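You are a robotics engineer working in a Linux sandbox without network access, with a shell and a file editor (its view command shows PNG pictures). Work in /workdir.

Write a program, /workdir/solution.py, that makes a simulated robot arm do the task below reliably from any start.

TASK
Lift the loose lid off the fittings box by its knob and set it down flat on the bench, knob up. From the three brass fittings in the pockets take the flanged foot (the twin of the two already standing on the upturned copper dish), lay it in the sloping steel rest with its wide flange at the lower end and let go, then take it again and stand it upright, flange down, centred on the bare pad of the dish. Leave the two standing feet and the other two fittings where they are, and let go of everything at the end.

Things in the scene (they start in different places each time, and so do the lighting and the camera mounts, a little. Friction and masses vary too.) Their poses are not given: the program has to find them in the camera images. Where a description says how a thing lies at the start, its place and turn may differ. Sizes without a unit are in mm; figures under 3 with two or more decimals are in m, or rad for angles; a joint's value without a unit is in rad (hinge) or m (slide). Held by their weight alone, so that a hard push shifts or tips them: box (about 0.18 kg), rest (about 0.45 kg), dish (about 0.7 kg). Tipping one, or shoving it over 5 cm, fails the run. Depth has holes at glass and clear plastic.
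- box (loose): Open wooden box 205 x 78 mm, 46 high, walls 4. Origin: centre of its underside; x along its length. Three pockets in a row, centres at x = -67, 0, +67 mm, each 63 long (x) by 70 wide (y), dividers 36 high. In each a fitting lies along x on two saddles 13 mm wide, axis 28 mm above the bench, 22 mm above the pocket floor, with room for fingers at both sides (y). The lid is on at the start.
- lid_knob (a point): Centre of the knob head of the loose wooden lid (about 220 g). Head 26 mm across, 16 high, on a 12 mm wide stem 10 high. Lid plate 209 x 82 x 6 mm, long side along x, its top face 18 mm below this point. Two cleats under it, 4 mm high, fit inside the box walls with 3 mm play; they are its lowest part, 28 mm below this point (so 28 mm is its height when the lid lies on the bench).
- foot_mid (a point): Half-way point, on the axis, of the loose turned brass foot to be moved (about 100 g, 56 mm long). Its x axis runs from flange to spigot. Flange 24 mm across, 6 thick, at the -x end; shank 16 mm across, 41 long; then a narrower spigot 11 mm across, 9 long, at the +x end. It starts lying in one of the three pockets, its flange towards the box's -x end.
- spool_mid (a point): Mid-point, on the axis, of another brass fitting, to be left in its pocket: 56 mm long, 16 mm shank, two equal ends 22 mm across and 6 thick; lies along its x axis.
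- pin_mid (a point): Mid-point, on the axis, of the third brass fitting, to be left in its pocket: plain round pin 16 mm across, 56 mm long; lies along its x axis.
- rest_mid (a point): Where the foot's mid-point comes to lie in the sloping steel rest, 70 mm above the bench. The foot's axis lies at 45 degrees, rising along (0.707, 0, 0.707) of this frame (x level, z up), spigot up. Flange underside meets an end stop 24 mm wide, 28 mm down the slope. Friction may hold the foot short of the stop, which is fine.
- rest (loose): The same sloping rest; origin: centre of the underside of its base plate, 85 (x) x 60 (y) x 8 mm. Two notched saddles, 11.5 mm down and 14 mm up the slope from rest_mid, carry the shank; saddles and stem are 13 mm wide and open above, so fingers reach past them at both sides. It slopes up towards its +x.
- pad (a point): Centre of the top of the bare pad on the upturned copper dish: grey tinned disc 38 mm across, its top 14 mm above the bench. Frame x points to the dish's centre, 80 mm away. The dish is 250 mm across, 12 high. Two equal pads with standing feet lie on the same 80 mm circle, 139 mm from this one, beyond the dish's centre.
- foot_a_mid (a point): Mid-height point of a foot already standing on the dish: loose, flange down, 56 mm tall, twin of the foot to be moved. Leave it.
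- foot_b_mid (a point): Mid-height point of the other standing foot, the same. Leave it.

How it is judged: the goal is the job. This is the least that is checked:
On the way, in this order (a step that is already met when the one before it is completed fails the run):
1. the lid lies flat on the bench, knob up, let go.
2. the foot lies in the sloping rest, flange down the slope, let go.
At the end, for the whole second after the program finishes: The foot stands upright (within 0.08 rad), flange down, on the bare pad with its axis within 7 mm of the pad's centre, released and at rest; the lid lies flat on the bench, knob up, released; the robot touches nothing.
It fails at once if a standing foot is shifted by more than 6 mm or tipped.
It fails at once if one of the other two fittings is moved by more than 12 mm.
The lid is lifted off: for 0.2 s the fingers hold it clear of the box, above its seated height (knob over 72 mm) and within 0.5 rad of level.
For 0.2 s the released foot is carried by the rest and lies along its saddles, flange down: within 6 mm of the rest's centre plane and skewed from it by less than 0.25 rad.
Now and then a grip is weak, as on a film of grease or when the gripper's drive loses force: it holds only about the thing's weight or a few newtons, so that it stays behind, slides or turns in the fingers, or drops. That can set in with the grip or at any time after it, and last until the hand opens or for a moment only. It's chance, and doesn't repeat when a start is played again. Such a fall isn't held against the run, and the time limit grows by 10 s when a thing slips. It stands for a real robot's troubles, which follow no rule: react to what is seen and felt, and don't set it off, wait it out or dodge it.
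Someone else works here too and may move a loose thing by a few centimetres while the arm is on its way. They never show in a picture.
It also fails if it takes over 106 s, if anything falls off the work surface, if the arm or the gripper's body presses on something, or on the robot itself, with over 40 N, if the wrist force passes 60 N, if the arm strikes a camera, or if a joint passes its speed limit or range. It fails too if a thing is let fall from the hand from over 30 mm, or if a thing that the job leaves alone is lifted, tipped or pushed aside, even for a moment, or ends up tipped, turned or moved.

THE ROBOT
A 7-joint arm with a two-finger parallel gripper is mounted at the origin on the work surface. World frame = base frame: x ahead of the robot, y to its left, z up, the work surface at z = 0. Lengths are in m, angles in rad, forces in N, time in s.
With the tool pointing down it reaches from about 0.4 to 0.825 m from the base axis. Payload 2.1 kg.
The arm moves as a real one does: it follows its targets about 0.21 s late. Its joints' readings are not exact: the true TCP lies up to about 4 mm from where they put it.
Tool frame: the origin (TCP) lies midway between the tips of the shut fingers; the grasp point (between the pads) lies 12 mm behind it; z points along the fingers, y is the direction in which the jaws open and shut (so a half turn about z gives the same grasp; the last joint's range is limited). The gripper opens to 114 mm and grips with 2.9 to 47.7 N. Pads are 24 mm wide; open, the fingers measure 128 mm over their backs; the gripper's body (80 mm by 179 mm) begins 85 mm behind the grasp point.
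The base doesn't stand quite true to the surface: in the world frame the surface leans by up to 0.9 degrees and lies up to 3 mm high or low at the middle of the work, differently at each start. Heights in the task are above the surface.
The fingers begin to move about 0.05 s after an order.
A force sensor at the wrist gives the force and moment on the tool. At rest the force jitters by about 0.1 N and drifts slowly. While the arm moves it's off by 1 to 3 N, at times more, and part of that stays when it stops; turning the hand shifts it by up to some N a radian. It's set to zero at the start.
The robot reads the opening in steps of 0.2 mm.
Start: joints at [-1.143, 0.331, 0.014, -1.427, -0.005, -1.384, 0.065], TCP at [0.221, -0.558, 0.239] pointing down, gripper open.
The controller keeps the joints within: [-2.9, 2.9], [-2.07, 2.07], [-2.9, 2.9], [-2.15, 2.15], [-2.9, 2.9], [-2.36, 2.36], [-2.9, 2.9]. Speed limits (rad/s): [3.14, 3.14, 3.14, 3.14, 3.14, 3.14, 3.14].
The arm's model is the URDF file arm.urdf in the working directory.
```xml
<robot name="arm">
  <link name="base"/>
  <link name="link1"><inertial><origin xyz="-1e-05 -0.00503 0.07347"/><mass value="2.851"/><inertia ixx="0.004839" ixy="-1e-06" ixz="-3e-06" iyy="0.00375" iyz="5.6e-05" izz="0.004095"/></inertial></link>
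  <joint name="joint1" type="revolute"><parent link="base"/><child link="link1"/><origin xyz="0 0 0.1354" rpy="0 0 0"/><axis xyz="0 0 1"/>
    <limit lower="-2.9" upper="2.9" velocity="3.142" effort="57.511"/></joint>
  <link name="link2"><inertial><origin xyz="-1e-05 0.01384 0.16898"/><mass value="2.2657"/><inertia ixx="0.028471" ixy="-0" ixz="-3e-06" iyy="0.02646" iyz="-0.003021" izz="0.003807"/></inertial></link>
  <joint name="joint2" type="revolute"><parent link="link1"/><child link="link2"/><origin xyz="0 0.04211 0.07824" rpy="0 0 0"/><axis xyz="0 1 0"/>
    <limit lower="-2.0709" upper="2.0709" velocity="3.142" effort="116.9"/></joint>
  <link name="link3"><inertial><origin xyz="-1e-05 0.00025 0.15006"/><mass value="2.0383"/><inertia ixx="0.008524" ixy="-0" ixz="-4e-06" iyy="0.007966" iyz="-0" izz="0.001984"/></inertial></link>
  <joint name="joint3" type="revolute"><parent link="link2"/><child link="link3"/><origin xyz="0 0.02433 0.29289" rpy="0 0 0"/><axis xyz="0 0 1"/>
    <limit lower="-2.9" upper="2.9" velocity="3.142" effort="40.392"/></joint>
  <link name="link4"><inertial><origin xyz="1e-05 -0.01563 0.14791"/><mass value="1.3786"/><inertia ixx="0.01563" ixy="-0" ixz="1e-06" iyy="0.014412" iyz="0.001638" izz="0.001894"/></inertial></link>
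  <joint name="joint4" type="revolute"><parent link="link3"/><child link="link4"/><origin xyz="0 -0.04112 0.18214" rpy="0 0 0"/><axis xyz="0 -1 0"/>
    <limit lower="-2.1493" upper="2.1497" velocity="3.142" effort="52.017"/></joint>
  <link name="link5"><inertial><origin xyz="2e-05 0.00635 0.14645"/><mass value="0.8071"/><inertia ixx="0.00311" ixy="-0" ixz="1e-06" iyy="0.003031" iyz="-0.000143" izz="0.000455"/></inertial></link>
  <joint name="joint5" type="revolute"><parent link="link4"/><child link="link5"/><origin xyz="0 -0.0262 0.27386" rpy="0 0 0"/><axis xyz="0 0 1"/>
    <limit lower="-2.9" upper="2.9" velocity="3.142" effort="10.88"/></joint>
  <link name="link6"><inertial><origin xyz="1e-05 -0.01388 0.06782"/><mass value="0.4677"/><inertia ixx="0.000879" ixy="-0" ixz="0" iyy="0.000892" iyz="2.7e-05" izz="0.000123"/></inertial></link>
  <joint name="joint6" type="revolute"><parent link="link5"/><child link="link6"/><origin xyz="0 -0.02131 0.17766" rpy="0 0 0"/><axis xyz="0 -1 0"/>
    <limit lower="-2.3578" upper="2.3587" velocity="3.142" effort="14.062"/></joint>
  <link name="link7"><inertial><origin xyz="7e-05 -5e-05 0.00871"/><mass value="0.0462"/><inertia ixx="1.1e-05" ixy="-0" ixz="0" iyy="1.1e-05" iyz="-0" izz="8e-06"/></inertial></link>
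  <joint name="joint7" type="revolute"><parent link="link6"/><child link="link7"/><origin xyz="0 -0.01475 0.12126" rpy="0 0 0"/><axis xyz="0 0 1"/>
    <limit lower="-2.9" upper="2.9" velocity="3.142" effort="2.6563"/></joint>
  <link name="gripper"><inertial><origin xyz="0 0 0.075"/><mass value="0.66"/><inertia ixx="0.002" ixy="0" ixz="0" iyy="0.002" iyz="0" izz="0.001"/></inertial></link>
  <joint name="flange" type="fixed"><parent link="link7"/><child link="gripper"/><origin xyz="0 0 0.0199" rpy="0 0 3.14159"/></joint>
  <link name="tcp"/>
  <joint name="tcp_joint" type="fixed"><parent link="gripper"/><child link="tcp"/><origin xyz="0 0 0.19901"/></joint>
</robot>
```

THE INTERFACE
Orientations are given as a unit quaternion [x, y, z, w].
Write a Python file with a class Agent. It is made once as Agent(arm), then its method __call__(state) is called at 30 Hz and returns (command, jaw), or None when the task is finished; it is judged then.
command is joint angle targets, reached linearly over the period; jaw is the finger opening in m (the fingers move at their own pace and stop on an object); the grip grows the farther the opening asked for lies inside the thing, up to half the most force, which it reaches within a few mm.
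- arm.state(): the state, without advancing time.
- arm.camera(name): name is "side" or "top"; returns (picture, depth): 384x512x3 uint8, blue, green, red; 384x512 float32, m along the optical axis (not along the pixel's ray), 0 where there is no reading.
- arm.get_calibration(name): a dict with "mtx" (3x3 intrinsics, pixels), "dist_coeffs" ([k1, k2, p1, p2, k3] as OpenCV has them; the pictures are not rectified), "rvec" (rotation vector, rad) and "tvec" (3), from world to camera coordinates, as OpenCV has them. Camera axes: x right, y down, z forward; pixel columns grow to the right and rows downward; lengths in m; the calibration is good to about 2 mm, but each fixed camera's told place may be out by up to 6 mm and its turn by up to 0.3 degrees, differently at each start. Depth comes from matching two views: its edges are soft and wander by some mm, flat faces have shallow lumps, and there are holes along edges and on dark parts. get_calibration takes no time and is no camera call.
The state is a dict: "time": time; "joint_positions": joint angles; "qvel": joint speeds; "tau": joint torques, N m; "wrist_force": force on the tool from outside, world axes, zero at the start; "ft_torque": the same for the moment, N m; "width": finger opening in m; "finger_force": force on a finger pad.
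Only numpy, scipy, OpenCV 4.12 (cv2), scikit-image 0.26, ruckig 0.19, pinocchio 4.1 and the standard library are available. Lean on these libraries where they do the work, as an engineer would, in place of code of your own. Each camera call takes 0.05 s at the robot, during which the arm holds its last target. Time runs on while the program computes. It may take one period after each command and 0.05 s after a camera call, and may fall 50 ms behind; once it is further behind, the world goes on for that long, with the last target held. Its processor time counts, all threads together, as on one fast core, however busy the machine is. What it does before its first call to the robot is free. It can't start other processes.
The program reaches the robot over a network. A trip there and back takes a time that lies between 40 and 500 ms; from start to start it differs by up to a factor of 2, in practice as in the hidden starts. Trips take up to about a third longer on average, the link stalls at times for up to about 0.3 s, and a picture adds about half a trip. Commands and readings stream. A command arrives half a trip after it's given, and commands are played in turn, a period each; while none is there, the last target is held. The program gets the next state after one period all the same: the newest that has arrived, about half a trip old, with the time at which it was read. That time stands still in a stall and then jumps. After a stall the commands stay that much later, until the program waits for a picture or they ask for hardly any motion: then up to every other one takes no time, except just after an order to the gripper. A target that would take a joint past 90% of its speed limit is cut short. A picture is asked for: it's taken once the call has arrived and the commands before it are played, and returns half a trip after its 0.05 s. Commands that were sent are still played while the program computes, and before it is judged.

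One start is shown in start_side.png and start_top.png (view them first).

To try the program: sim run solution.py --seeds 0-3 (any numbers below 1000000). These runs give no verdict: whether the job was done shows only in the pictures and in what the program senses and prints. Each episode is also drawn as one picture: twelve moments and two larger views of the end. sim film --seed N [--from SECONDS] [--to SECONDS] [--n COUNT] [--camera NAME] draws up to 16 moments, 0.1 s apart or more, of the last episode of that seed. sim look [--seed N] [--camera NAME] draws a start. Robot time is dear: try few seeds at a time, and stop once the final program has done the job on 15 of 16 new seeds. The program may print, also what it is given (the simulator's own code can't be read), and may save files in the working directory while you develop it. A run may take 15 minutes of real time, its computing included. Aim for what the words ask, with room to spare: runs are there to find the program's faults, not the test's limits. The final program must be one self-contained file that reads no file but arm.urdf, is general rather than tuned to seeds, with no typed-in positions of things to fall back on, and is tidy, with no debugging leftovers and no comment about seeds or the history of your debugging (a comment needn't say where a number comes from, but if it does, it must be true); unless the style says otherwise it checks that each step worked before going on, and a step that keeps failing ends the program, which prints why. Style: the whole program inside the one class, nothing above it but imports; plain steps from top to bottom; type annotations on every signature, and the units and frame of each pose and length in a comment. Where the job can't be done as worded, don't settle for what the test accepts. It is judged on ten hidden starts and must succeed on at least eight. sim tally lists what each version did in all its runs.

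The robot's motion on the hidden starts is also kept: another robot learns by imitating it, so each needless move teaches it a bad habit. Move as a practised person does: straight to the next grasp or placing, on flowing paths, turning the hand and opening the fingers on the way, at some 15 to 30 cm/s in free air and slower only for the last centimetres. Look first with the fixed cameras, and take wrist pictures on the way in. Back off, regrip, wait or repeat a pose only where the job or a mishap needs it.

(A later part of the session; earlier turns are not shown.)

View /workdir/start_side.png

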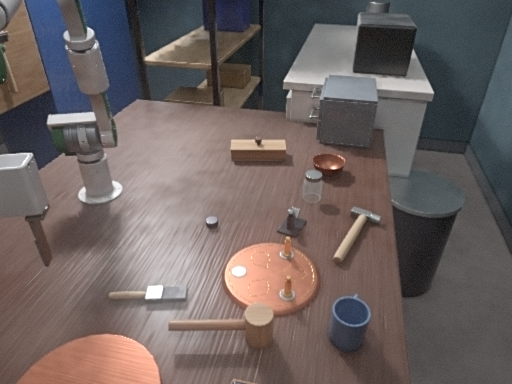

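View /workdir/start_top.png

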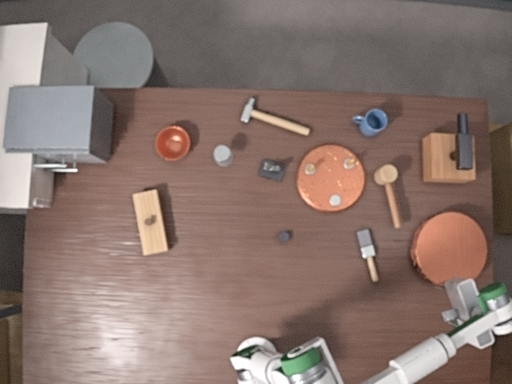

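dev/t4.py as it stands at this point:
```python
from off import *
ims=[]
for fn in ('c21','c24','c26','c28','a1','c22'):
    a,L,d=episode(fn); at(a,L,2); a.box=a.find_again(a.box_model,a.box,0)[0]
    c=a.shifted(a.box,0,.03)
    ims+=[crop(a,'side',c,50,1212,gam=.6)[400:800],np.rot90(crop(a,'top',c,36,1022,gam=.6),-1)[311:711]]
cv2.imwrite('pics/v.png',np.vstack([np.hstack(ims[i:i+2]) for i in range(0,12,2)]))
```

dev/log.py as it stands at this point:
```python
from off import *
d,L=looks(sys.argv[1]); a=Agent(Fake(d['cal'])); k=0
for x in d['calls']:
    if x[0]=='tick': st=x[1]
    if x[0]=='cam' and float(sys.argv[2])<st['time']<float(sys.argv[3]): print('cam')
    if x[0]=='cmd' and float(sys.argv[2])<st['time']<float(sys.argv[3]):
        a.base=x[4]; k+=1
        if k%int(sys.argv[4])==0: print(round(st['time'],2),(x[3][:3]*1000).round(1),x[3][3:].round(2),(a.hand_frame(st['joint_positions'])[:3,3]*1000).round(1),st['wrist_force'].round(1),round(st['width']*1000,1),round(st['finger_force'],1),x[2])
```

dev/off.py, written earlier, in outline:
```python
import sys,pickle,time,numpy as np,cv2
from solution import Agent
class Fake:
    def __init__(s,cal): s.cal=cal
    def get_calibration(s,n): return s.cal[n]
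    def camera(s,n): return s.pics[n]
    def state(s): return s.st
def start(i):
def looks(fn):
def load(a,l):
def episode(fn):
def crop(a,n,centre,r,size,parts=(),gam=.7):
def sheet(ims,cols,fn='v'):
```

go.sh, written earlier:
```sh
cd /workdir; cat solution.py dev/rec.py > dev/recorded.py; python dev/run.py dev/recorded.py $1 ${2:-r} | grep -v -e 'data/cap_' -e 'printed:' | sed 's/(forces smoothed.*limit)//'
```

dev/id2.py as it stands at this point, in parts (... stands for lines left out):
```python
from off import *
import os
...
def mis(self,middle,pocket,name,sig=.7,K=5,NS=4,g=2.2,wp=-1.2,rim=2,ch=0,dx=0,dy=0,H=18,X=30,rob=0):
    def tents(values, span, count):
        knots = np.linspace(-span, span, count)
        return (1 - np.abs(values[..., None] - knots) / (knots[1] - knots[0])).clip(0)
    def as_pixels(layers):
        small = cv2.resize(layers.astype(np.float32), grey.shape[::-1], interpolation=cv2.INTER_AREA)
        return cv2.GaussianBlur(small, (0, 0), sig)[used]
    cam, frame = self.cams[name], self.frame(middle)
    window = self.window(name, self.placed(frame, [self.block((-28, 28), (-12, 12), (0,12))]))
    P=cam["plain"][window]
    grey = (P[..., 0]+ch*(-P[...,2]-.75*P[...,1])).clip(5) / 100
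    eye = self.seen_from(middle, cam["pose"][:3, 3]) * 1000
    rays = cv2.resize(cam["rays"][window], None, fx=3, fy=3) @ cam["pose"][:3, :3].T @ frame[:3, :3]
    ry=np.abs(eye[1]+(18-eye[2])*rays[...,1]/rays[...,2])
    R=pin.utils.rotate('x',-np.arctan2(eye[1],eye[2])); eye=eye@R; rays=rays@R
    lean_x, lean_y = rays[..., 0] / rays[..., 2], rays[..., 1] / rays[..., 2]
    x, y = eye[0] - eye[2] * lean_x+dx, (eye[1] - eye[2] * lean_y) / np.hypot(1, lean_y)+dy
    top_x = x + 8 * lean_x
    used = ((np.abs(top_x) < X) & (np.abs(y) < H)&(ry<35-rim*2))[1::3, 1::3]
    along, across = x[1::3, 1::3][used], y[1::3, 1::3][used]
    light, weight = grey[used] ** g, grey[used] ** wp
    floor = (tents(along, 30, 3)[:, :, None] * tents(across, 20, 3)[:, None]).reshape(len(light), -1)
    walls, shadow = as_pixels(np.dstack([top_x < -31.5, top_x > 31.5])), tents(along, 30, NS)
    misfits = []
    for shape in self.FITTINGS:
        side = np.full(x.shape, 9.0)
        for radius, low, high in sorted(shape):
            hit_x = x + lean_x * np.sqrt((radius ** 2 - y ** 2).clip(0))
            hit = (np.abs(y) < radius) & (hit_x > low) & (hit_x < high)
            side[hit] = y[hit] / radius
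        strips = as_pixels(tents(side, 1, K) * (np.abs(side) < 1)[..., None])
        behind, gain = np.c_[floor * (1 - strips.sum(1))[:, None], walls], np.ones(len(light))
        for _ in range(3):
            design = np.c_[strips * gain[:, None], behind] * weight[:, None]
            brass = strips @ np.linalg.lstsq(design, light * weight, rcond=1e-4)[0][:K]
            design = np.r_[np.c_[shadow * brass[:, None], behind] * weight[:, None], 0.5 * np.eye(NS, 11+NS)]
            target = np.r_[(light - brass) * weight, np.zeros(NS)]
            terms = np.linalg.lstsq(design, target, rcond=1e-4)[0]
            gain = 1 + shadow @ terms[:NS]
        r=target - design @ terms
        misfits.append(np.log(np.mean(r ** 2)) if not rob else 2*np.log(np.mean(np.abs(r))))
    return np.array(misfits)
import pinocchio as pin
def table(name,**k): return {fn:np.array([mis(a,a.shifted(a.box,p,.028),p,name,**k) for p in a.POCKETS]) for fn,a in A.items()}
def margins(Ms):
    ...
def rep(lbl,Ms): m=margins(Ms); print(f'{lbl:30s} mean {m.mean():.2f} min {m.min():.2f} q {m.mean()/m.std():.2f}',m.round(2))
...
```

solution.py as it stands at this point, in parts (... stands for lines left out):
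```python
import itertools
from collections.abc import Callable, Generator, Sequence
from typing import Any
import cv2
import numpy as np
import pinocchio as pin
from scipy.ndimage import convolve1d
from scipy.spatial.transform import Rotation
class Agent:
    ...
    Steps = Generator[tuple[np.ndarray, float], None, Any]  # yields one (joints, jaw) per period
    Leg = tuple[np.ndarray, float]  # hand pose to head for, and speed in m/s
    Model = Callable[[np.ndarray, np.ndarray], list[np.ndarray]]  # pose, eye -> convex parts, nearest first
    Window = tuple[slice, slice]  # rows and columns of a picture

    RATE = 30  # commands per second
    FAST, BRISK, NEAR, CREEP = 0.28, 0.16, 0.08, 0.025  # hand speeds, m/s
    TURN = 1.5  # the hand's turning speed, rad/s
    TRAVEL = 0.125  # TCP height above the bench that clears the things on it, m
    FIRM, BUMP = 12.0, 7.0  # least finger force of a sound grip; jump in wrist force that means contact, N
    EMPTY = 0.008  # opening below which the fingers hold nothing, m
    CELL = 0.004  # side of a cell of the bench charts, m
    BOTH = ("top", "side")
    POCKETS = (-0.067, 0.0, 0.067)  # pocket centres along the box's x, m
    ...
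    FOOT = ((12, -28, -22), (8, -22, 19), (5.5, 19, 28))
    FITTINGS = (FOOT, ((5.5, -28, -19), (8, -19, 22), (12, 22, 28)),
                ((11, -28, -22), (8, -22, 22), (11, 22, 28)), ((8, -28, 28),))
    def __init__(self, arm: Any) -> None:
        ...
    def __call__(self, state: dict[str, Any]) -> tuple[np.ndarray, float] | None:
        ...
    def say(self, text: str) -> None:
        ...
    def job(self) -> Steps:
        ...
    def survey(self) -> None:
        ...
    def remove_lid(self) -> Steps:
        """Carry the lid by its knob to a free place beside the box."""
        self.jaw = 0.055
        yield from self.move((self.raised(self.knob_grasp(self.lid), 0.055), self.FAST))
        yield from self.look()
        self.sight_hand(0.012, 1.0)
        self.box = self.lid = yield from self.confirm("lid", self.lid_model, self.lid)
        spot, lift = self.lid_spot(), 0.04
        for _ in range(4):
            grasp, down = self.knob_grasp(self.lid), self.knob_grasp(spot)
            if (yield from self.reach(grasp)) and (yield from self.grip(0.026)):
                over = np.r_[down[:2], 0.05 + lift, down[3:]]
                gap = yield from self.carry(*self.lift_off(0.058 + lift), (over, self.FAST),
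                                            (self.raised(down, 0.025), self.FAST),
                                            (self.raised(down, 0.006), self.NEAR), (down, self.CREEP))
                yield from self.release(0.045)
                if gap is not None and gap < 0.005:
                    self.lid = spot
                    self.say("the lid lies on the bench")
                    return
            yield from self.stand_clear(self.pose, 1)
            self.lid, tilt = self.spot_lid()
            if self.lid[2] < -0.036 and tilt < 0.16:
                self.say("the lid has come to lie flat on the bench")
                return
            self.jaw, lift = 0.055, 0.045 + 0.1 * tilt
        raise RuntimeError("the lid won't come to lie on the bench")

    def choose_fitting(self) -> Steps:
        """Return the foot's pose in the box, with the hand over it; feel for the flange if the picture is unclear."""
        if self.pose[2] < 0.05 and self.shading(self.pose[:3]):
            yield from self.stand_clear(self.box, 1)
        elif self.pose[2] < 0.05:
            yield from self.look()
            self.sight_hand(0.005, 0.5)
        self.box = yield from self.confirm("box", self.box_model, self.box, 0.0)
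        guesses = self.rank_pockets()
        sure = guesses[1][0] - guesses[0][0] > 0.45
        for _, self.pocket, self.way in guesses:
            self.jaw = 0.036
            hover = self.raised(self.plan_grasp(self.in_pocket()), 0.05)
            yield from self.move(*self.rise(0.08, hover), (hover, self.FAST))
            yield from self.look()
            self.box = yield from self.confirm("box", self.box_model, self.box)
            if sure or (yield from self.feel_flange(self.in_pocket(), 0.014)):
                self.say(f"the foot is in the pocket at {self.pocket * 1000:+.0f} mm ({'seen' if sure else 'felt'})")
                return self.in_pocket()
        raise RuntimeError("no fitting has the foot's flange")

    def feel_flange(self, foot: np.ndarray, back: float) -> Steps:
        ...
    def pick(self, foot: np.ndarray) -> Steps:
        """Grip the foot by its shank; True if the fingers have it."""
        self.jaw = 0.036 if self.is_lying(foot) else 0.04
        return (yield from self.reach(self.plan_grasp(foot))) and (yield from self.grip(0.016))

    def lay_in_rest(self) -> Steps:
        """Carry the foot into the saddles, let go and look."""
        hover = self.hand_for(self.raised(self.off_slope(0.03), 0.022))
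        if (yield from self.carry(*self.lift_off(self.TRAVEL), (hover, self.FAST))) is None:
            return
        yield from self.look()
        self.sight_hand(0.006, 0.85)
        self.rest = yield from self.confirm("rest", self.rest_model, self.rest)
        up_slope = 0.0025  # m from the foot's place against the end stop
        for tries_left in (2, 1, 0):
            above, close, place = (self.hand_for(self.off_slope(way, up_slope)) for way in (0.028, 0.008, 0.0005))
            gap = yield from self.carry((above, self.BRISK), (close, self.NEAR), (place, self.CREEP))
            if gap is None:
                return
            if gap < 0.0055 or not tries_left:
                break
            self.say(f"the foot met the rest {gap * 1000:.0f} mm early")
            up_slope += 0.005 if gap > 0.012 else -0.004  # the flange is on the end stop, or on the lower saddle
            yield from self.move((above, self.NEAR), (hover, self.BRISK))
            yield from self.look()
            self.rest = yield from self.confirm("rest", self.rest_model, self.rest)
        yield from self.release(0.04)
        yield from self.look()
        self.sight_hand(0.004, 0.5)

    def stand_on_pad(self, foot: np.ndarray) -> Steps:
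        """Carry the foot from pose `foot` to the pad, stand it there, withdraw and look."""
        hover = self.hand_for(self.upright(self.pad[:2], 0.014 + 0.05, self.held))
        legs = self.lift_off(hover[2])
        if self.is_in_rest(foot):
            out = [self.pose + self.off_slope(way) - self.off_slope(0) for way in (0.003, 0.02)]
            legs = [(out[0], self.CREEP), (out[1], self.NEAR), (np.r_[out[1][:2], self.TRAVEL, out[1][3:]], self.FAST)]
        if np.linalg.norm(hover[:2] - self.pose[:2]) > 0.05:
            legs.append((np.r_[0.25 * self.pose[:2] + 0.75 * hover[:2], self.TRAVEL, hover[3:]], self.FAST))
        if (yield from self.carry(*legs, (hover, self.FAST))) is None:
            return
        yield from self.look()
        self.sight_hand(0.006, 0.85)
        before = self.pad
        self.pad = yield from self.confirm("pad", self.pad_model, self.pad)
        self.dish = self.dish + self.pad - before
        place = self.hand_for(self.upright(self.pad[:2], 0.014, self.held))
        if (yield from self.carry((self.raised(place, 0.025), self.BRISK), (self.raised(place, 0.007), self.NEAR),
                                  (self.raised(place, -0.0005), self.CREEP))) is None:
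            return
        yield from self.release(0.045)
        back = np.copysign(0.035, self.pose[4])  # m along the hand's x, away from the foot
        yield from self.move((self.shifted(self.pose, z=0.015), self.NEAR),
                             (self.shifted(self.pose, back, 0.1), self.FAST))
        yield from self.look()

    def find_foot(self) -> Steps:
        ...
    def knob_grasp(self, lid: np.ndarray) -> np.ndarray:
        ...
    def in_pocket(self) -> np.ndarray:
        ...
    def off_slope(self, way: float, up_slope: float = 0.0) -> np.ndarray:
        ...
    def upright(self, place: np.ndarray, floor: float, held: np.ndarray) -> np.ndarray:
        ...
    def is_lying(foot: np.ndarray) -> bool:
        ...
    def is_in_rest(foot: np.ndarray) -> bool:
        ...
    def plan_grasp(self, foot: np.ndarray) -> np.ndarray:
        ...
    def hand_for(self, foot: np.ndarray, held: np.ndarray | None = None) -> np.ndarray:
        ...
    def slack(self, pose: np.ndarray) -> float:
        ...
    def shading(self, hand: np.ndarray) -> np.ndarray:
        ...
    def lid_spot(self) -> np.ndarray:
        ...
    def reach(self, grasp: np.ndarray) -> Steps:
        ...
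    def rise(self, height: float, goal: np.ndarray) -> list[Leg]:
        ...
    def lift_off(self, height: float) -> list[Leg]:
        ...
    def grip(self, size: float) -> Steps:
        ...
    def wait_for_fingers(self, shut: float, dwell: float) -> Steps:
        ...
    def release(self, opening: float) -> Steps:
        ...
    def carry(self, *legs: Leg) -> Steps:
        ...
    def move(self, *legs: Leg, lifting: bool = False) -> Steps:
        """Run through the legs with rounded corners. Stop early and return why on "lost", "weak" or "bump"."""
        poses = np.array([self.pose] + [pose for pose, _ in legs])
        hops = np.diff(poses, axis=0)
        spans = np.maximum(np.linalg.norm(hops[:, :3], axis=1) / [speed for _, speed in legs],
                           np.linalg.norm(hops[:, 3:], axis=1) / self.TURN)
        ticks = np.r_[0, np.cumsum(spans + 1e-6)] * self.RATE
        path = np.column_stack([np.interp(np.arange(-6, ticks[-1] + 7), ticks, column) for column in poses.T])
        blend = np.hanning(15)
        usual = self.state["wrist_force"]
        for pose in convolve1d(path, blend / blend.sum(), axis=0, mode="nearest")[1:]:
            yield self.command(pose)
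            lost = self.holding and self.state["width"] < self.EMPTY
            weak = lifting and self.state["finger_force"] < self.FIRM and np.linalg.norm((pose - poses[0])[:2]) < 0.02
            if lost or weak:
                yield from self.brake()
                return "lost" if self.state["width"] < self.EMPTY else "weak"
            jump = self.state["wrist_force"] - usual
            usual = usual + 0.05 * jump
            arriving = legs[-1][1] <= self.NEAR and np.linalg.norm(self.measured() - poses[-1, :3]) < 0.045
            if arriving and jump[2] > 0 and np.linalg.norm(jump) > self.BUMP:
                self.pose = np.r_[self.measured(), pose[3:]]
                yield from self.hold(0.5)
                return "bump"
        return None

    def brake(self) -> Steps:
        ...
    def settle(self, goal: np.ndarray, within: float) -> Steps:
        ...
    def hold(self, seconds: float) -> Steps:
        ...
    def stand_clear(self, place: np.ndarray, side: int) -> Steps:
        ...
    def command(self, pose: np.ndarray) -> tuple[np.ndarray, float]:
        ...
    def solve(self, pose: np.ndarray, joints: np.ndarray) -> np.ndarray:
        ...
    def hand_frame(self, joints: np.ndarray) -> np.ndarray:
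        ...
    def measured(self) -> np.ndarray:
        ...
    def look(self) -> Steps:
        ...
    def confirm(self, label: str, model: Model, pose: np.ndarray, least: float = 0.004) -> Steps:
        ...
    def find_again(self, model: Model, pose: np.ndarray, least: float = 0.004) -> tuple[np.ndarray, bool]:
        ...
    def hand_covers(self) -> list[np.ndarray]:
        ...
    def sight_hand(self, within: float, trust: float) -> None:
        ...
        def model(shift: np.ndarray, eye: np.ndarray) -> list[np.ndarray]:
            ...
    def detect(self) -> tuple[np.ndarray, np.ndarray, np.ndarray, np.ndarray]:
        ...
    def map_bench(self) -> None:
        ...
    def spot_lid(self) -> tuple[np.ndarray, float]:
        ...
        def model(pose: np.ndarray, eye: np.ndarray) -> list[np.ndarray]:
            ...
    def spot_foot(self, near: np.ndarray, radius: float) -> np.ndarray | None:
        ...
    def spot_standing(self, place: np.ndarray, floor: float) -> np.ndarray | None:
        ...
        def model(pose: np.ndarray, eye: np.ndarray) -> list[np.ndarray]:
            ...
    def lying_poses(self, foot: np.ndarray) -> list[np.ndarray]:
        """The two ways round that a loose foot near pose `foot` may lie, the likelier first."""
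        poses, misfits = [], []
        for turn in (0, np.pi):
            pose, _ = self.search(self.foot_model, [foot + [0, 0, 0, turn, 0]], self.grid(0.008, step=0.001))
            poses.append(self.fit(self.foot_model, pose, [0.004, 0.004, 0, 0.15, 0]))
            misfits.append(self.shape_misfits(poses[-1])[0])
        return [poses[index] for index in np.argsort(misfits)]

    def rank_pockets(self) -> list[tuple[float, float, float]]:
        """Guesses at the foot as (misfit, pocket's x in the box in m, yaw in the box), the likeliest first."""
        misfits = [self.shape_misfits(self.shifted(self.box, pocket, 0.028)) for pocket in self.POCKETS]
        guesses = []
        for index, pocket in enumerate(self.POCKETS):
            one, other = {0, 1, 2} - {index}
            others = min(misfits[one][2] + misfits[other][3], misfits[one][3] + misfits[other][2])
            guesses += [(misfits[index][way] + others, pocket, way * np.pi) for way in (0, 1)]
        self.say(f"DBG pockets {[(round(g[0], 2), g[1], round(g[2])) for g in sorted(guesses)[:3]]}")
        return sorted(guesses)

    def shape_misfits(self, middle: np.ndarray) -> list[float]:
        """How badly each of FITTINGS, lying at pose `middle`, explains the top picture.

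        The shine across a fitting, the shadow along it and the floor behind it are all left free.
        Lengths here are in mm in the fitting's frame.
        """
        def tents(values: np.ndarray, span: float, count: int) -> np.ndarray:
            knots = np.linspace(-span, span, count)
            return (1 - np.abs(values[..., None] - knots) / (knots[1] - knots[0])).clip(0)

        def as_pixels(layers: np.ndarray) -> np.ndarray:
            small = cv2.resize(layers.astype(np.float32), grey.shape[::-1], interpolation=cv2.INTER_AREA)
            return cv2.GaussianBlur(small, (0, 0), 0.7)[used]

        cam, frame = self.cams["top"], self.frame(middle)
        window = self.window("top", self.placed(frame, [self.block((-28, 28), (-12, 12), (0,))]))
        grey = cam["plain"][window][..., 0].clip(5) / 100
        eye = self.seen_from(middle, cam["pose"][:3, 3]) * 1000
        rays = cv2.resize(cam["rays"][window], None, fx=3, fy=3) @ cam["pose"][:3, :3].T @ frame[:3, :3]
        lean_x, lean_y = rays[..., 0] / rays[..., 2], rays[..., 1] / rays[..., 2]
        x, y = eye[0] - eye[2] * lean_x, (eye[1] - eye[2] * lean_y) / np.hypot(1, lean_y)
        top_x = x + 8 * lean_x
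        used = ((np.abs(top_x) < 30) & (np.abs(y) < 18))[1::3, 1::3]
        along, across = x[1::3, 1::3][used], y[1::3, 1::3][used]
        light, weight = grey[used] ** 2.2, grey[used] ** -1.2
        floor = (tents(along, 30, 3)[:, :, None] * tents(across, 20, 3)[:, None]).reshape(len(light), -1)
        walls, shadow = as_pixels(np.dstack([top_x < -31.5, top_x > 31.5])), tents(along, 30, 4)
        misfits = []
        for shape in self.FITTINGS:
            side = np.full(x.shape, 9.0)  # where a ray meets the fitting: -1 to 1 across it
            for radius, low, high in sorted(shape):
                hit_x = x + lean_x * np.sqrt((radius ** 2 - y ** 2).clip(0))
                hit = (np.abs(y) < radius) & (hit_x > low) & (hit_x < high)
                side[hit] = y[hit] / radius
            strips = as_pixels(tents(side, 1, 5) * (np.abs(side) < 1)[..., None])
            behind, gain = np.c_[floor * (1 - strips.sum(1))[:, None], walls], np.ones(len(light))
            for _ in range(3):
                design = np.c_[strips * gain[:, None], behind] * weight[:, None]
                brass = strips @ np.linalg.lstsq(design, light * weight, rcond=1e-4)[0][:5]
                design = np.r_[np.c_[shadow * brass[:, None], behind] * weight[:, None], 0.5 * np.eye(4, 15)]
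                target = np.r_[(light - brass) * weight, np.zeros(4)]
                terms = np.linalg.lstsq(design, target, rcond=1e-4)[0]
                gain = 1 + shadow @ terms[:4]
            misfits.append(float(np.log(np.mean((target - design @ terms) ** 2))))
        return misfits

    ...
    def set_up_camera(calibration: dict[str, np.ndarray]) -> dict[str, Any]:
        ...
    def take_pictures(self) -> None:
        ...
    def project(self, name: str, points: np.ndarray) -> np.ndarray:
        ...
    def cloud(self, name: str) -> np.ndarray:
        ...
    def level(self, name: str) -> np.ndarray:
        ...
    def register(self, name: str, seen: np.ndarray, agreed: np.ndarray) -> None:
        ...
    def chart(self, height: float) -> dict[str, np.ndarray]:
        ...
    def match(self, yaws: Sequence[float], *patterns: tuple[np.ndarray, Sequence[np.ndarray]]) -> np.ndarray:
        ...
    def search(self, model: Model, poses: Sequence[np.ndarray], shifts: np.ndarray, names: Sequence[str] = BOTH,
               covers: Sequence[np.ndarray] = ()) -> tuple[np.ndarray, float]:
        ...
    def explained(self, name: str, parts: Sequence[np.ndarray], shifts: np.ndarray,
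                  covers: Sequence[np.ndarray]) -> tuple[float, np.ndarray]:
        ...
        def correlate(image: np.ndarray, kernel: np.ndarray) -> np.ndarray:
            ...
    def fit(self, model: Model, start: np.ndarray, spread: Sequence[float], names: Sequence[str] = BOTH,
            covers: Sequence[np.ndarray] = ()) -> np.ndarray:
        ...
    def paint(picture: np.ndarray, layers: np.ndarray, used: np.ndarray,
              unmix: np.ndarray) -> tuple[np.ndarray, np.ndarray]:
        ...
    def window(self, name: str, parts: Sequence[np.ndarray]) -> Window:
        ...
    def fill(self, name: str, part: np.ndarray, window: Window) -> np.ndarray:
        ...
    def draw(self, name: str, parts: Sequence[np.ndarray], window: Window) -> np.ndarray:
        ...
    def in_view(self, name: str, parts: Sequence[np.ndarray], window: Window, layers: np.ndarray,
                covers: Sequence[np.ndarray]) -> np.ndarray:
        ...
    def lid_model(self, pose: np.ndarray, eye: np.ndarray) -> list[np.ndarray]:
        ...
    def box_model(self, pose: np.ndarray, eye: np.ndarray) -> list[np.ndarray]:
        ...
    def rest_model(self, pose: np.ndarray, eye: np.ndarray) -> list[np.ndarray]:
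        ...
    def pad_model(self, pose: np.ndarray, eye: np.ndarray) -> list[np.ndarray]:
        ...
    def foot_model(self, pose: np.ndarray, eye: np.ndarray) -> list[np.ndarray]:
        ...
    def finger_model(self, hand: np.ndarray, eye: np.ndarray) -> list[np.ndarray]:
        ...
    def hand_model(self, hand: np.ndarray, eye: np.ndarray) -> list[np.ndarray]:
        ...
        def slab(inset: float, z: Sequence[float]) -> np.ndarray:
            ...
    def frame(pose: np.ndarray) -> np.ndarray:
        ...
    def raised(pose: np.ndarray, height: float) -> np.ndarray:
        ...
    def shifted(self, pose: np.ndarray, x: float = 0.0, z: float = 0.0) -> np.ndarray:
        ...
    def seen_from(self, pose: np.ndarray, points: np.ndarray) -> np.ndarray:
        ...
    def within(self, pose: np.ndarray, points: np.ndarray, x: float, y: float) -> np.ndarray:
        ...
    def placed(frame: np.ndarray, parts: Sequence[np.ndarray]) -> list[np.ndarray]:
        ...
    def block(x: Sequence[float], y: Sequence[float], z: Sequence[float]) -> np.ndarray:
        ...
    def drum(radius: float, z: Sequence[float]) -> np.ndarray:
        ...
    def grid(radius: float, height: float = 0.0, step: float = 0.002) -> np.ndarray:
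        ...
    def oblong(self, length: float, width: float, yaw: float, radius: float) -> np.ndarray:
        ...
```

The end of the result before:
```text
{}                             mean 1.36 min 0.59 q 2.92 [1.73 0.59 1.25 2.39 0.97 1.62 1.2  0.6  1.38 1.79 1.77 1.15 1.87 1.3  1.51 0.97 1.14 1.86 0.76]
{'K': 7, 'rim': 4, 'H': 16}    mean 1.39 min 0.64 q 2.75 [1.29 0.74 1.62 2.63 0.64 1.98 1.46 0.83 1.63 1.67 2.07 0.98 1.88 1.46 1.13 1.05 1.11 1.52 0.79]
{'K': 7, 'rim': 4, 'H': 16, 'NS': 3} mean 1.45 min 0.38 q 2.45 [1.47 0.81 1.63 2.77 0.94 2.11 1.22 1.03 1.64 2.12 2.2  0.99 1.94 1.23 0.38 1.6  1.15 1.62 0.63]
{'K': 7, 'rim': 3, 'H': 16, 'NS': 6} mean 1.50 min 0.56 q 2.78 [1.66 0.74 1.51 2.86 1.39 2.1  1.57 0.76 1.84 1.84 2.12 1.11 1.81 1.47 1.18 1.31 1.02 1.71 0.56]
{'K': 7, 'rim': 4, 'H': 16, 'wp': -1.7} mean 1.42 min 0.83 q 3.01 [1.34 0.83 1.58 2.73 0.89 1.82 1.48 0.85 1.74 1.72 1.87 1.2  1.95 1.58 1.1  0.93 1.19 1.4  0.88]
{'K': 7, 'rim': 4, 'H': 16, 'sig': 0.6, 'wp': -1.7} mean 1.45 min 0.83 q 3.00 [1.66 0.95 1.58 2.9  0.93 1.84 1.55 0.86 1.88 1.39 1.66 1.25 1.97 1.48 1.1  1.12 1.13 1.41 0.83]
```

```bash
cd /workdir && export OMP_NUM_THREADS=1 && python - <<'E'
s=open('solution.py').read()
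def R(a,b):
    global s
    assert s.count(a)==1,a
    s=s.replace(a,b)
R('''    def shape_misfits(self, middle: np.ndarray) -> list[float]:
        """How badly each of FITTINGS, lying at pose `middle`, explains the top picture.
''','''    def shape_misfits(self, name: str, middle: np.ndarray) -> np.ndarray:
        """How badly each of FITTINGS, lying at pose `middle`, explains a camera's picture.
''')
R("Lengths here are in mm in the fitting's frame.","Lengths here are in mm in the fitting's frame, rolled so that its z faces the camera.")
a=s.index('        cam, frame = self.cams["top"], self.frame(middle)'); b=s.index("        along, across = x[1::3")
s=s[:a]+'''        cam, frame = self.cams[name], self.frame(middle)
        window = self.window(name, self.placed(frame, [self.block((-28, 28), (-12, 12), (0, 12))]))
        grey = cam["plain"][window][..., 0].clip(5) / 100
        eye = self.seen_from(middle, cam["pose"][:3, 3]) * 1000
        rays = cv2.resize(cam["rays"][window], None, fx=3, fy=3) @ cam["pose"][:3, :3].T @ frame[:3, :3]
        over_rim = np.abs(eye[1] + (18 - eye[2]) * rays[..., 1] / rays[..., 2]) < 27
        roll = pin.utils.rotate("x", -np.arctan2(eye[1], eye[2]))
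        eye, rays = eye @ roll, rays @ roll
        lean_x, lean_y = rays[..., 0] / rays[..., 2], rays[..., 1] / rays[..., 2]
        x, y = eye[0] - eye[2] * lean_x, -eye[2] * lean_y
        top_x = x + 8 * lean_x
        used = ((np.abs(top_x) < 30) & (np.abs(y) < 16) & over_rim)[1::3, 1::3]
'''+s[b:]
R("grey[used] ** -1.2","grey[used] ** -1.7")
R("tents(side, 1, 5)","tents(side, 1, 7)")
R("rcond=1e-4)[0][:5]","rcond=1e-4)[0][:7]")
R('''            misfits.append(float(np.log(np.mean((target - design @ terms) ** 2))))
        return misfits''','''            misfits.append(np.mean((target - design @ terms) ** 2))
        return np.log(misfits)''')
R("misfits.append(self.shape_misfits(poses[-1])[0])","misfits.append(sum(self.shape_misfits(name, poses[-1])[0] for name in self.BOTH))")
R("        misfits = [self.shape_misfits(self.shifted(self.box, pocket, 0.028)) for pocket in self.POCKETS]",
"""        misfits = [sum(self.shape_misfits(name, self.shifted(self.box, pocket, 0.028)) for name in self.BOTH)
                   for pocket in self.POCKETS]""")
R("guesses[0][0] > 0.45","guesses[0][0] > 0.5")
open('solution.py','w').write(s)
E
cat > dev/t4.py <<'E'
from id2 import *
for fn,a in A.items():
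    t=time.process_time(); g=a.rank_pockets(); assert g[0][1]==a.POCKETS[T[fn]]; print(round(g[1][0]-g[0][0],2),round(time.process_time()-t,3))
E
python dev/t4.py | grep -v DBG | xargs; python dev/log.py c24 19.5 34 4
```

```text
1.34 0.018 0.83 0.018 1.58 0.018 2.73 0.017 0.89 0.017 1.82 0.017 1.48 0.017 0.85 0.018 1.74 0.018 1.72 0.018 1.87 0.019 1.2 0.018 1.95 0.018 1.59 0.018 1.1 0.018 0.93 0.018 1.19 0.018 1.37 0.018 0.88 0.019
19.61 [499.1  75.5 111.8] [-1.54 -0.62] [494.3  97.9 114.3] [ 1.3  1.1 -2.5] 15.4 23.8 0.0
19.72 [499.1  75.5 111.8] [-1.54 -0.62] [497.   87.3 113.4] [ 0.6  1.3 -2.1] 15.4 23.8 0.0
cam
cam
20.68 [498.2  72.2 110.4] [-1.54 -0.62] [499.4  73.  111.3] [ 0.1  0.8 -1.7] 15.4 23.8 0.0
20.85 [489.9  68.4 104.9] [-1.54 -0.62] [499.4  72.8 111.3] [ 0.3  0.7 -1.8] 15.4 23.8 0.0
20.97 [476.2  61.7  94.8] [-1.53 -0.62] [499.4  72.8 111.3] [ 0.2  0.6 -1.7] 15.4 23.8 0.0
21.11 [468.6  55.3  84.7] [-1.53 -0.62] [499.1  72.4 109.9] [ 0.3  1.  -1. ] 15.4 23.8 0.0
21.12 [467.8  50.3  76.1] [-1.53 -0.62] [498.8  72.3 109.6] [ 0.3  1.5 -1.4] 15.4 23.8 0.0
21.34 [467.9  47.2  70.7] [-1.53 -0.62] [482.7  63.8  98.4] [ 0.1  0.5 -2.6] 15.4 23.8 0.0
21.51 [467.9  45.5  67.7] [-1.53 -0.62] [475.8  60.6  93.6] [ 0.6  0.8 -1.1] 15.4 23.8 0.0
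21.62 [468.   44.6  66.2] [-1.53 -0.62] [472.9  58.7  90.2] [-0.   0.7 -1.6] 15.4 23.8 0.0
21.77 [468.   44.4  65.9] [-1.53 -0.62] [469.5  54.7  82.8] [-0.2  1.2 -1.8] 15.4 23.8 0.0
21.92 [468.   44.4  65.9] [-1.53 -0.62] [468.6  50.5  76.1] [-0.3  0.8 -1.5] 15.4 23.8 0.0
22.05 [468.   44.4  65.9] [-1.53 -0.62] [468.3  47.5  71.1] [ 0.7  0.6 -1.6] 15.4 23.8 0.0
22.16 [468.   44.4  65.9] [-1.53 -0.62] [468.2  45.4  68.7] [ 0.2  0.8 -1.1] 15.4 23.8 0.0
22.28 [468.   44.4  65.9] [-1.53 -0.62] [468.2  43.5  66.9] [ 0.4  0.6 -2. ] 15.4 23.8 0.04
22.45 [468.   44.4  65.9] [-1.53 -0.62] [468.2  43.2  66.4] [ 0.3  0.3 -0.8] 15.4 23.8 0.04
22.57 [468.   44.4  65.9] [-1.53 -0.62] [468.4  43.7  66.2] [ 0.2  0.9 -0.3] 21.9 0.0 0.04
22.72 [468.   44.4  65.9] [-1.53 -0.62] [468.3  45.1  66. ] [ 0.2  1.7 -0.6] 38.0 0.0 0.04
22.82 [468.   44.4  65.9] [-1.53 -0.62] [468.3  44.6  66.1] [-0.   1.  -0.7] 39.8 0.0 0.04
cam
cam
23.75 [468.2  45.1  66.5] [-1.53 -0.61] [468.1  45.4  66.5] [ 0.2  1.3 -0.2] 40.1 0.0 0.04
23.91 [468.1  45.6  65.9] [-1.53 -0.54] [468.1  45.4  66.5] [ 0.2  1.1 -0.2] 40.1 0.0 0.04
24.02 [468.   46.7  64.6] [-1.53 -0.37] [468.1  45.4  66.4] [ 0.2  1.2 -0.4] 40.1 0.0 0.04
24.18 [468.   48.1  63. ] [-1.53 -0.17] [467.4  46.3  64.6] [ 0.   1.  -1.2] 40.1 0.0 0.04
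24.3 [467.9  49.5  61.5] [-1.53  0.03] [466.7  46.7  63.2] [ 1.1  1.5 -0.7] 40.1 0.0 0.04
24.44 [467.8  50.8  60. ] [-1.53  0.22] [464.6  47.1  60.9] [0.4 1.  0.4] 40.1 0.0 0.04
24.57 [467.7  51.6  59.2] [-1.53  0.33] [462.1  47.8  58.6] [ 0.3  0.5 -0.3] 40.1 0.0 0.04
24.7 [467.7  51.7  59.1] [-1.53  0.34] [458.8  48.6  55.8] [0.4 0.5 0.7] 40.1 0.0 0.04
24.82 [467.7  51.7  59.1] [-1.53  0.34] [457.1  48.6  54.4] [-0.2  0.1  1.1] 40.1 0.0 0.04
24.94 [467.7  51.7  59.1] [-1.53  0.34] [459.3  42.8  55. ] [-0.6 -3.8 -0.4] 40.1 0.0 0.04
25.08 [467.7  51.7  59.1] [-1.53  0.34] [462.   44.6  56.2] [ 0.2 -0.5 -0.1] 40.1 0.0 0.04
25.23 [467.7  51.7  59.1] [-1.53  0.34] [464.3  48.2  57.5] [-0.6  0.  -0.3] 40.1 0.0 0.04
25.38 [467.7  51.7  59.1] [-1.53  0.34] [466.1  52.3  58.4] [ 0.4  0.2 -0.7] 40.1 0.0 0.0
25.46 [467.7  51.7  59.1] [-1.53  0.34] [466.7  52.4  58.7] [ 0.3 -0.  -0.2] 40.1 0.0 0.0
25.6 [467.7  51.7  59.1] [-1.53  0.34] [467.2  52.4  58.9] [0.1 0.2 0.1] 37.0 0.0 0.0
25.75 [467.7  51.7  59.1] [-1.53  0.34] [467.5  52.1  59. ] [0.  0.4 0.6] 18.9 0.0 0.0
25.88 [467.7  51.8  59.3] [-1.53  0.34] [466.5  52.2  59. ] [-0.5  0.2  0.3] 15.4 23.8 0.0
26.04 [467.6  53.   61.4] [-1.53  0.34] [466.5  52.3  59. ] [-0.6  0.2  0. ] 15.4 23.8 0.0
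26.15 [467.5  56.5  67.8] [-1.53  0.34] [466.5  52.3  59. ] [-0.6  0.2  0. ] 15.4 23.8 0.0
26.29 [467.4  60.3  83.5] [-1.53  0.34] [466.5  52.3  59. ] [-0.5  0.1  0.1] 15.4 23.8 0.0
26.41 [467.2  56.7 108.9] [-1.53  0.33] [467.   52.5  59.3] [-0.3  0.3 -0.8] 15.4 23.8 0.0
26.57 [466.6  34.2 123.4] [-1.54  0.28] [467.4  54.6  65.4] [ 0.2  0.9 -1.1] 15.4 23.8 0.0
26.69 [465.6  -1.6 125. ] [-1.56  0.19] [467.2  58.   77.1] [ 0.4  0.6 -0.5] 15.4 23.8 0.0
26.84 [464.6 -38.9 125. ] [-1.58  0.11] [467.7  55.4 100.2] [ 0.9  1.  -1.1] 15.4 23.8 0.0
26.93 [463.6 -76.2 125. ] [-1.6   0.02] [467.7  47.7 111.2] [ 0.2  1.4 -0.8] 15.4 23.8 0.0
27.1 [ 462.6 -113.5  125. ] [-1.62 -0.07] [466.4  13.1 121.9] [ 0.4  1.9 -1.9] 15.4 23.8 0.0
27.23 [ 461.6 -150.8  125. ] [-1.63 -0.16] [465.8 -20.1 124.5] [-0.   0.5 -0.5] 15.4 23.8 0.0
27.35 [ 460.6 -188.2  125. ] [-1.65 -0.25] [466.5 -50.  126.1] [-0.2 -0.5 -0.4] 15.4 23.8 0.0
27.51 [ 459.6 -225.5  124.9] [-1.67 -0.34] [465.8 -93.3 127.3] [-0.8  0.6 -1. ] 15.4 23.8 0.0
27.62 [ 458.6 -262.3  122.3] [-1.68 -0.41] [ 463.6 -123.4  128.2] [-0.6  2.  -0.8] 15.4 23.8 0.0
27.7 [ 457.6 -297.7  112.7] [-1.69 -0.44] [ 462.7 -146.8  128.3] [ 1.8  0.9 -2.2] 15.4 23.8 0.0
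27.7 [ 456.6 -332.2   98.9] [-1.69 -0.44] [ 462.7 -146.8  128.3] [ 1.8  0.9 -2.2] 15.4 23.8 0.0
28.03 [ 455.7 -361.7   86.9] [-1.69 -0.44] [ 461.7 -234.4  127.4] [-0.4 -0.1 -0.8] 15.4 23.8 0.0
28.16 [ 455.4 -374.4   81.6] [-1.69 -0.44] [ 461.8 -248.7  126.7] [-0.1  1.3 -1.3] 15.4 23.8 0.0
28.31 [ 455.3 -375.6   81.1] [-1.69 -0.44] [ 461.6 -277.6  119.7] [ 1.2  3.1 -0.5] 15.4 23.8 0.0
28.44 [ 455.3 -375.6   81.1] [-1.69 -0.44] [ 459.2 -309.1  107.7] [-0.5  1.3 -0.6] 15.4 23.8 0.0
28.56 [ 455.3 -375.6   81.1] [-1.69 -0.44] [ 458.2 -336.4   97.4] [ 1.   0.1 -2.1] 15.4 23.8 0.0
cam
cam
29.49 [ 455.8 -374.2   78.2] [-1.69 -0.44] [ 456.  -373.9   79.8] [ 0.5  1.3 -1.7] 15.4 23.8 0.0
29.67 [ 455.6 -374.8   68.1] [-1.69 -0.44] [ 455.8 -374.2   79.8] [ 0.3  1.1 -1.9] 15.4 23.8 0.0
29.8 [ 455.4 -375.4   53.2] [-1.69 -0.44] [ 455.8 -374.3   79.7] [ 0.5  1.4 -1.6] 15.4 23.8 0.0
29.9 [ 455.3 -375.6   42.3] [-1.69 -0.44] [ 456.7 -374.8   78.6] [ 0.2  1.3 -1.8] 15.4 23.8 0.0
30.05 [ 455.3 -375.6   36.1] [-1.69 -0.44] [ 458.1 -375.6   72.4] [ 1.   0.5 -1. ] 15.4 23.8 0.0
30.19 [ 455.3 -375.6   32.7] [-1.69 -0.44] [ 456.7 -375.7   59.9] [ 0.5  0.3 -0.7] 15.4 23.8 0.0
30.32 [ 455.3 -375.6   31. ] [-1.69 -0.44] [ 455.8 -375.7   48.3] [ 0.   0.9 -1.4] 15.4 23.8 0.0
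30.47 [ 455.3 -375.6   30.6] [-1.69 -0.44] [ 455.5 -375.6   39.8] [ 0.2  0.7 -1.4] 15.4 23.8 0.0
30.6 [ 455.3 -375.6   30.6] [-1.69 -0.44] [ 455.5 -375.6   35. ] [ 0.6  1.2 -1.9] 15.4 23.8 0.0
30.73 [ 455.3 -375.6   30.6] [-1.69 -0.44] [ 455.5 -375.5   32.4] [-0.1  1.1 -1.5] 15.4 23.8 0.045
30.83 [ 455.3 -375.6   30.6] [-1.69 -0.44] [ 455.5 -375.5   31.4] [ 0.3  0.9 -1.6] 15.4 23.8 0.045
30.99 [ 455.3 -375.6   30.6] [-1.69 -0.44] [ 455.5 -375.5   30.9] [ 0.5  0.7 -1.5] 16.1 1.4 0.045
31.12 [ 455.3 -375.6   30.6] [-1.69 -0.44] [ 455.7 -375.8   31.1] [ 0.9  0.9 -0.3] 30.1 0.0 0.045
31.27 [ 455.3 -375.4   31. ] [-1.69 -0.44] [ 455.6 -375.7   31. ] [ 0.4  1.5 -0.6] 43.8 0.0 0.045
31.39 [ 455.6 -373.7   34.6] [-1.69 -0.44] [ 455.6 -375.7   30.9] [ 0.5  0.9 -0.5] 45.0 0.0 0.045
31.52 [ 456.5 -365.6   45.7] [-1.69 -0.44] [ 455.6 -375.7   30.9] [ 0.3  1.  -0.6] 45.0 0.0 0.045
31.66 [ 458.9 -345.6   65.8] [-1.69 -0.44] [ 455.6 -375.5   30.8] [ 0.   0.8 -0.5] 45.0 0.0 0.045
31.79 [ 461.9 -320.3   89.2] [-1.69 -0.44] [ 453.8 -374.5   31.6] [-0.2  0.4 -0.8] 45.0 0.0 0.045
31.93 [ 463.8 -304.9  103.3] [-1.69 -0.44] [ 453.  -368.5   41.3] [-0.1  1.4 -1.6] 45.0 0.0 0.045
32.07 [ 464.1 -301.8  106.1] [-1.69 -0.44] [ 456.1 -351.8   58.8] [-1.   0.1 -2.2] 45.0 0.0 0.045
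32.18 [ 464.2 -301.8  106.2] [-1.69 -0.44] [ 458.6 -332.    76.3] [-0.2  0.1  1. ] 45.0 0.0 0.045
32.29 [ 464.2 -301.8  106.2] [-1.69 -0.44] [ 461.5 -316.1   90.4] [-0.1 -0.   0. ] 45.0 0.0 0.045
cam
cam
```

```bash
cd /workdir && export OMP_NUM_THREADS=1 && cat > dev/lag.py <<'E'
from off import *
for fn in sys.argv[1:]:
    d,L=looks(fn); a=Agent(Fake(d['cal'])); C=[];Q=[];T=[];P=[];M=[]
    for x in d['calls']:
        if x[0]=='tick': st=x[1]
        if x[0]=='cmd': C.append(x[1]); Q.append(st['joint_positions']); T.append(st['time']); a.base=x[4]; P.append(x[3]); M.append(a.hand_frame(Q[-1])[:3,3])
    C,Q,T,P,M=map(np.array,(C,Q,T,P,M)); k=np.arange(len(C))
    out=[]
    for j in (0,1,3,4,5,6):
        ls=np.arange(5,25,.1); e=[np.mean(np.abs(np.interp(k-l,k,C[:,j])-Q[:,j])) for l in ls]; out.append(ls[np.argmin(e)]/30)
    # path deviation
    dev=[]
    for i in range(30,len(C)):
        S=P[i-30:i+1,:3]; u=np.linspace(0,30,300); S=np.column_stack([np.interp(u,np.arange(31),c) for c in S.T]); dev.append(np.linalg.norm(S-M[i],axis=1).min())
    dev=np.array(dev); low=M[30:,2]<.085
    print(fn,np.array(out)-out[0],round(out[0],3),'maxdev',dev.max().round(4),'low',dev[low].max().round(4),T[30:][low][dev[low].argmax()].round(1))
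E
python dev/lag.py c20 c21 c22 c23 c24 c25 c26 c27 c28
```

```text
c20 [ 0.     0.     0.01  -0.01  -0.01  -0.007] 0.38 maxdev 0.0128 low 0.0128 21.0
c21 [ 0.     0.003  0.003 -0.003 -0.013 -0.007] 0.44 maxdev 0.0119 low 0.0119 24.1
c22 [ 0.     0.01   0.013  0.013  0.017 -0.003] 0.397 maxdev 0.0105 low 0.0105 22.1
c23 [ 0.     0.017  0.01   0.007 -0.003  0.   ] 0.43 maxdev 0.0084 low 0.0084 22.6
c24 [ 0.     0.017  0.013  0.013  0.013 -0.003] 0.46 maxdev 0.0126 low 0.0126 24.9
c25 [ 0.     0.01   0.01   0.007  0.003 -0.003] 0.373 maxdev 0.0102 low 0.0102 21.6
c26 [0.    0.01  0.01  0.027 0.    0.   ] 0.427 maxdev 0.0107 low 0.0107 23.9
c27 [ 0.     0.013  0.01   0.007  0.007 -0.007] 0.443 maxdev 0.0132 low 0.0132 22.5
c28 [ 0.     0.007  0.007 -0.003 -0.003 -0.007] 0.383 maxdev 0.0106 low 0.0106 22.3
```

```bash
cd /workdir && export OMP_NUM_THREADS=1 && python - <<'E'
s=open('solution.py').read()
def R(a,b):
    global s
    assert s.count(a)==1,a
    s=s.replace(a,b)
R('''        spans = np.maximum(np.linalg.norm(hops[:, :3], axis=1) / [speed for _, speed in legs],
                           np.linalg.norm(hops[:, 3:], axis=1) / self.TURN)
''','''        speeds = np.array([speed for _, speed in legs])
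        spans = np.maximum(np.linalg.norm(hops[:, :3], axis=1) / speeds,
                           np.linalg.norm(hops[:, 3:], axis=1) / np.where(speeds > self.NEAR, *self.TURN))
''')
R("TURN = 1.5  # the hand's turning speed, rad/s","TURN = (1.5, 0.8)  # the hand's turning speed in free air and near things, rad/s")
R("self.jaw = 0.036 if self.is_lying(foot) else 0.04","self.jaw = 0.036 if self.is_lying(foot) else 0.048")
R("        yield from self.release(0.04)\n","        yield from self.release(0.048)\n")
R("(self.raised(place, -0.0005), self.CREEP)","(self.raised(place, -0.002), self.CREEP)")
R("(self.raised(down, 0.006), self.NEAR), (down, self.CREEP))","(self.raised(down, 0.006), self.NEAR),\n                                            (self.raised(down, -0.001), self.CREEP))")
open('solution.py','w').write(s)
E
bash dev/go.sh 29-34 c; python dev/lag.py c29 c30 c31 c32 c33 c34
```

```text
seed 29: ran (37.21 s, 1.42 s of it while the program computed)
  peaks : {'wrist_N': 3.54, 'joint_speed': 0.59}
      5.9 s  DBG hand [ 0.2  4.2 -3.2] 0.45
     10.5 s  the lid lies on the bench
     11.3 s  DBG hand [ 0.3 -1.   1.1] 0.50
     11.3 s  DBG pockets [(np.float64(-20.21), 0.0, 0), (np.float64(-20.02), -0.067, 3), (np.float64(-19.81), 0.0, 3)]
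     25.4 s  the box has moved by 34 mm
     29.5 s  the box has moved by 36 mm
     35.7 s  giving up: no fitting has the foot's flange
seed 30: ran (30.58 s, 1.33 s of it while the program computed)
  peaks : {'wrist_N': 2.68, 'joint_speed': 0.57}
      5.0 s  DBG hand [-0.1 -0.2  1. ] 0.43
      9.3 s  the lid lies on the bench
     10.1 s  DBG hand [0.  1.3 0.7] 0.42
     10.1 s  DBG pockets [(np.float64(-23.02), -0.067, 0), (np.float64(-22.13), 0.067, 0), (np.float64(-22.01), -0.067, 3)]
     12.6 s  the foot is in the pocket at -67 mm (seen)
     17.2 s  DBG hand [-0.5 -0.9  0.5] 0.62
     19.9 s  DBG hand [ 0.1 -0.9  1.5] 0.51
     19.9 s  DBG blob 3.2 [ 8.  14.3] [-6.  -2.6 72. ]
     19.9 s  the foot lies in the rest
     25.6 s  DBG hand [ 2.5  1.6 -2. ] 0.80
     29.1 s  DBG standing 39 [ 0.3 -2.7]
     29.1 s  the foot stands 2.7 mm from the pad's centre
seed 31: ran (31.67 s, 1.42 s of it while the program computed)
  peaks : {'wrist_N': 7.64, 'joint_speed': 0.56}; upsets: ['rest was moved 18 mm at 3.5 s']
      5.1 s  DBG hand [0.3 3.7 1.3] 0.52
      9.5 s  the lid lies on the bench
     10.2 s  DBG hand [ 0.7  0.9 -0. ] 0.52
     10.2 s  DBG pockets [(np.float64(-20.03), -0.067, 0), (np.float64(-17.9), 0.0, 0), (np.float64(-17.61), -0.067, 3)]
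     12.6 s  the foot is in the pocket at -67 mm (seen)
     17.0 s  DBG hand [ 1.4 -1.1 -0.9] 0.49
     17.0 s  the rest has moved by 18 mm
     19.5 s  DBG hand [-0.4 -1.5  0.8] 0.53
     19.5 s  DBG blob 7.9 [ 5.8 10.8] [-7.6 -0.9 72. ]
     19.5 s  the foot lies in the rest
     22.4 s  the grip is weak: putting it back to grip again
     26.3 s  DBG hand [-0.2 -0.8 -0.9] 0.61
     30.2 s  DBG standing 49 [ 1.  -0.1]
     30.2 s  the foot stands 1.0 mm from the pad's centre
seed 32: ran (31.02 s, 1.37 s of it while the program computed)
  peaks : {'wrist_N': 3.42, 'joint_speed': 0.61}
      5.1 s  DBG hand [1.4 3.5 9.9] 0.57
      9.7 s  the lid lies on the bench
     10.6 s  DBG hand [0.2 0.7 0.7] 0.61
     10.6 s  DBG pockets [(np.float64(-19.7), 0.067, 0), (np.float64(-19.09), -0.067, 0), (np.float64(-18.57), 0.0, 0)]
     13.1 s  the foot is in the pocket at +67 mm (seen)
     17.8 s  DBG hand [-1.3  1.  -1.2] 0.45
     20.4 s  DBG hand [ 1.  -0.8  1.8] 0.47
     20.4 s  DBG blob 6.1 [ 6.  14.1] [-3.9 -2.  72. ]
     20.4 s  the foot lies in the rest
     25.7 s  DBG hand [ 1.2  1.4 -1.3] 0.56
     29.6 s  DBG standing 49 [ 1.8 -3.8]
     29.6 s  the foot stands 4.2 mm from the pad's centre
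seed 33: ran (32.17 s, 1.3 s of it while the program computed)
  peaks : {'wrist_N': 6.33, 'joint_speed': 0.59}; upsets: ['rest was moved 18 mm at 16.7 s']
      5.2 s  DBG hand [ 0.4  3.4 -0.3] 0.62
      9.7 s  the lid lies on the bench
     10.6 s  DBG hand [ 0.1  1.3 -0.4] 0.68
     10.6 s  DBG pockets [(np.float64(-19.19), 0.0, 0), (np.float64(-18.46), -0.067, 0), (np.float64(-18.41), 0.067, 3)]
     13.3 s  the foot is in the pocket at +0 mm (seen)
     18.1 s  DBG hand [-0.8 -0.9 -0.6] 0.51
     18.1 s  the rest has moved by 18 mm
     20.9 s  DBG hand [ 0.8 -0.9  1.1] 0.53
     20.9 s  DBG blob 6.4 [ 6.  11.2] [-8.1 -2.9 72. ]
     20.9 s  the foot lies in the rest
     26.5 s  DBG hand [-0.3  0.2 -1.8] 0.50
     30.7 s  DBG standing 49 [ 1.3 -1.2]
     30.7 s  the foot stands 1.7 mm from the pad's centre
seed 34: ran (42.49 s, 1.51 s of it while the program computed)
  peaks : {'wrist_N': 7.29, 'joint_speed': 0.6}
      5.3 s  DBG hand [ 2.5  1.8 -0.3] 0.62
      9.8 s  the lid lies on the bench
     10.7 s  DBG hand [ 0.8  0.9 -0.3] 0.59
     10.7 s  DBG pockets [(np.float64(-22.76), 0.067, 0), (np.float64(-22.11), 0.0, 0), (np.float64(-21.87), 0.067, 3)]
     13.2 s  the foot is in the pocket at +67 mm (seen)
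     18.3 s  DBG hand [-1.5  0.7 -0.1] 0.80
     21.1 s  DBG hand [ 1.7 -1.8 -0.9] 0.77
     21.1 s  DBG blob 3.6 [ 8.3 13.2] [-4.3 -4.5 72. ]
     21.1 s  the foot lies in the rest
     26.5 s  DBG hand [ 0.5 -1.  -0.2] 0.61
     30.9 s  DBG standing 47 [ 2.4 -6.3]
     30.9 s  the foot stands 6.8 mm from the pad's centre
     33.5 s  the grip is weak: putting it back to grip again
     36.6 s  DBG hand [-0.1 -1.   0.2] 0.61
     41.0 s  DBG standing 49 [1.9 3.4]
     41.0 s  the foot stands 3.9 mm from the pad's centre
seed 29 drawn, picture: /workdir/pics/film_47_29.png
seed 30 drawn, picture: /workdir/pics/film_47_30.png
seed 31 drawn, picture: /workdir/pics/film_47_31.png
seed 32 drawn, picture: /workdir/pics/film_47_32.png
seed 33 drawn, picture: /workdir/pics/film_47_33.png
seed 34 drawn, picture: /workdir/pics/film_47_34.png
6 run

c29 [ 0.     0.01   0.003 -0.01   0.    -0.01 ] 0.42 maxdev 0.0078 low 0.0078 12.4
c30 [0.    0.007 0.007 0.003 0.    0.   ] 0.403 maxdev 0.0079 low 0.0078 21.2
c31 [ 0.     0.003  0.007 -0.003 -0.007 -0.01 ] 0.363 maxdev 0.0078 low 0.0078 11.3
c32 [ 0.     0.01   0.007  0.017  0.01  -0.007] 0.407 maxdev 0.0103 low 0.0103 11.7
c33 [ 0.     0.017  0.017  0.007  0.017 -0.003] 0.413 maxdev 0.0079 low 0.0079 22.7
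c34 [0.   0.02 0.02 0.01 0.02 0.01] 0.427 maxdev 0.0099 low 0.0099 11.8
```

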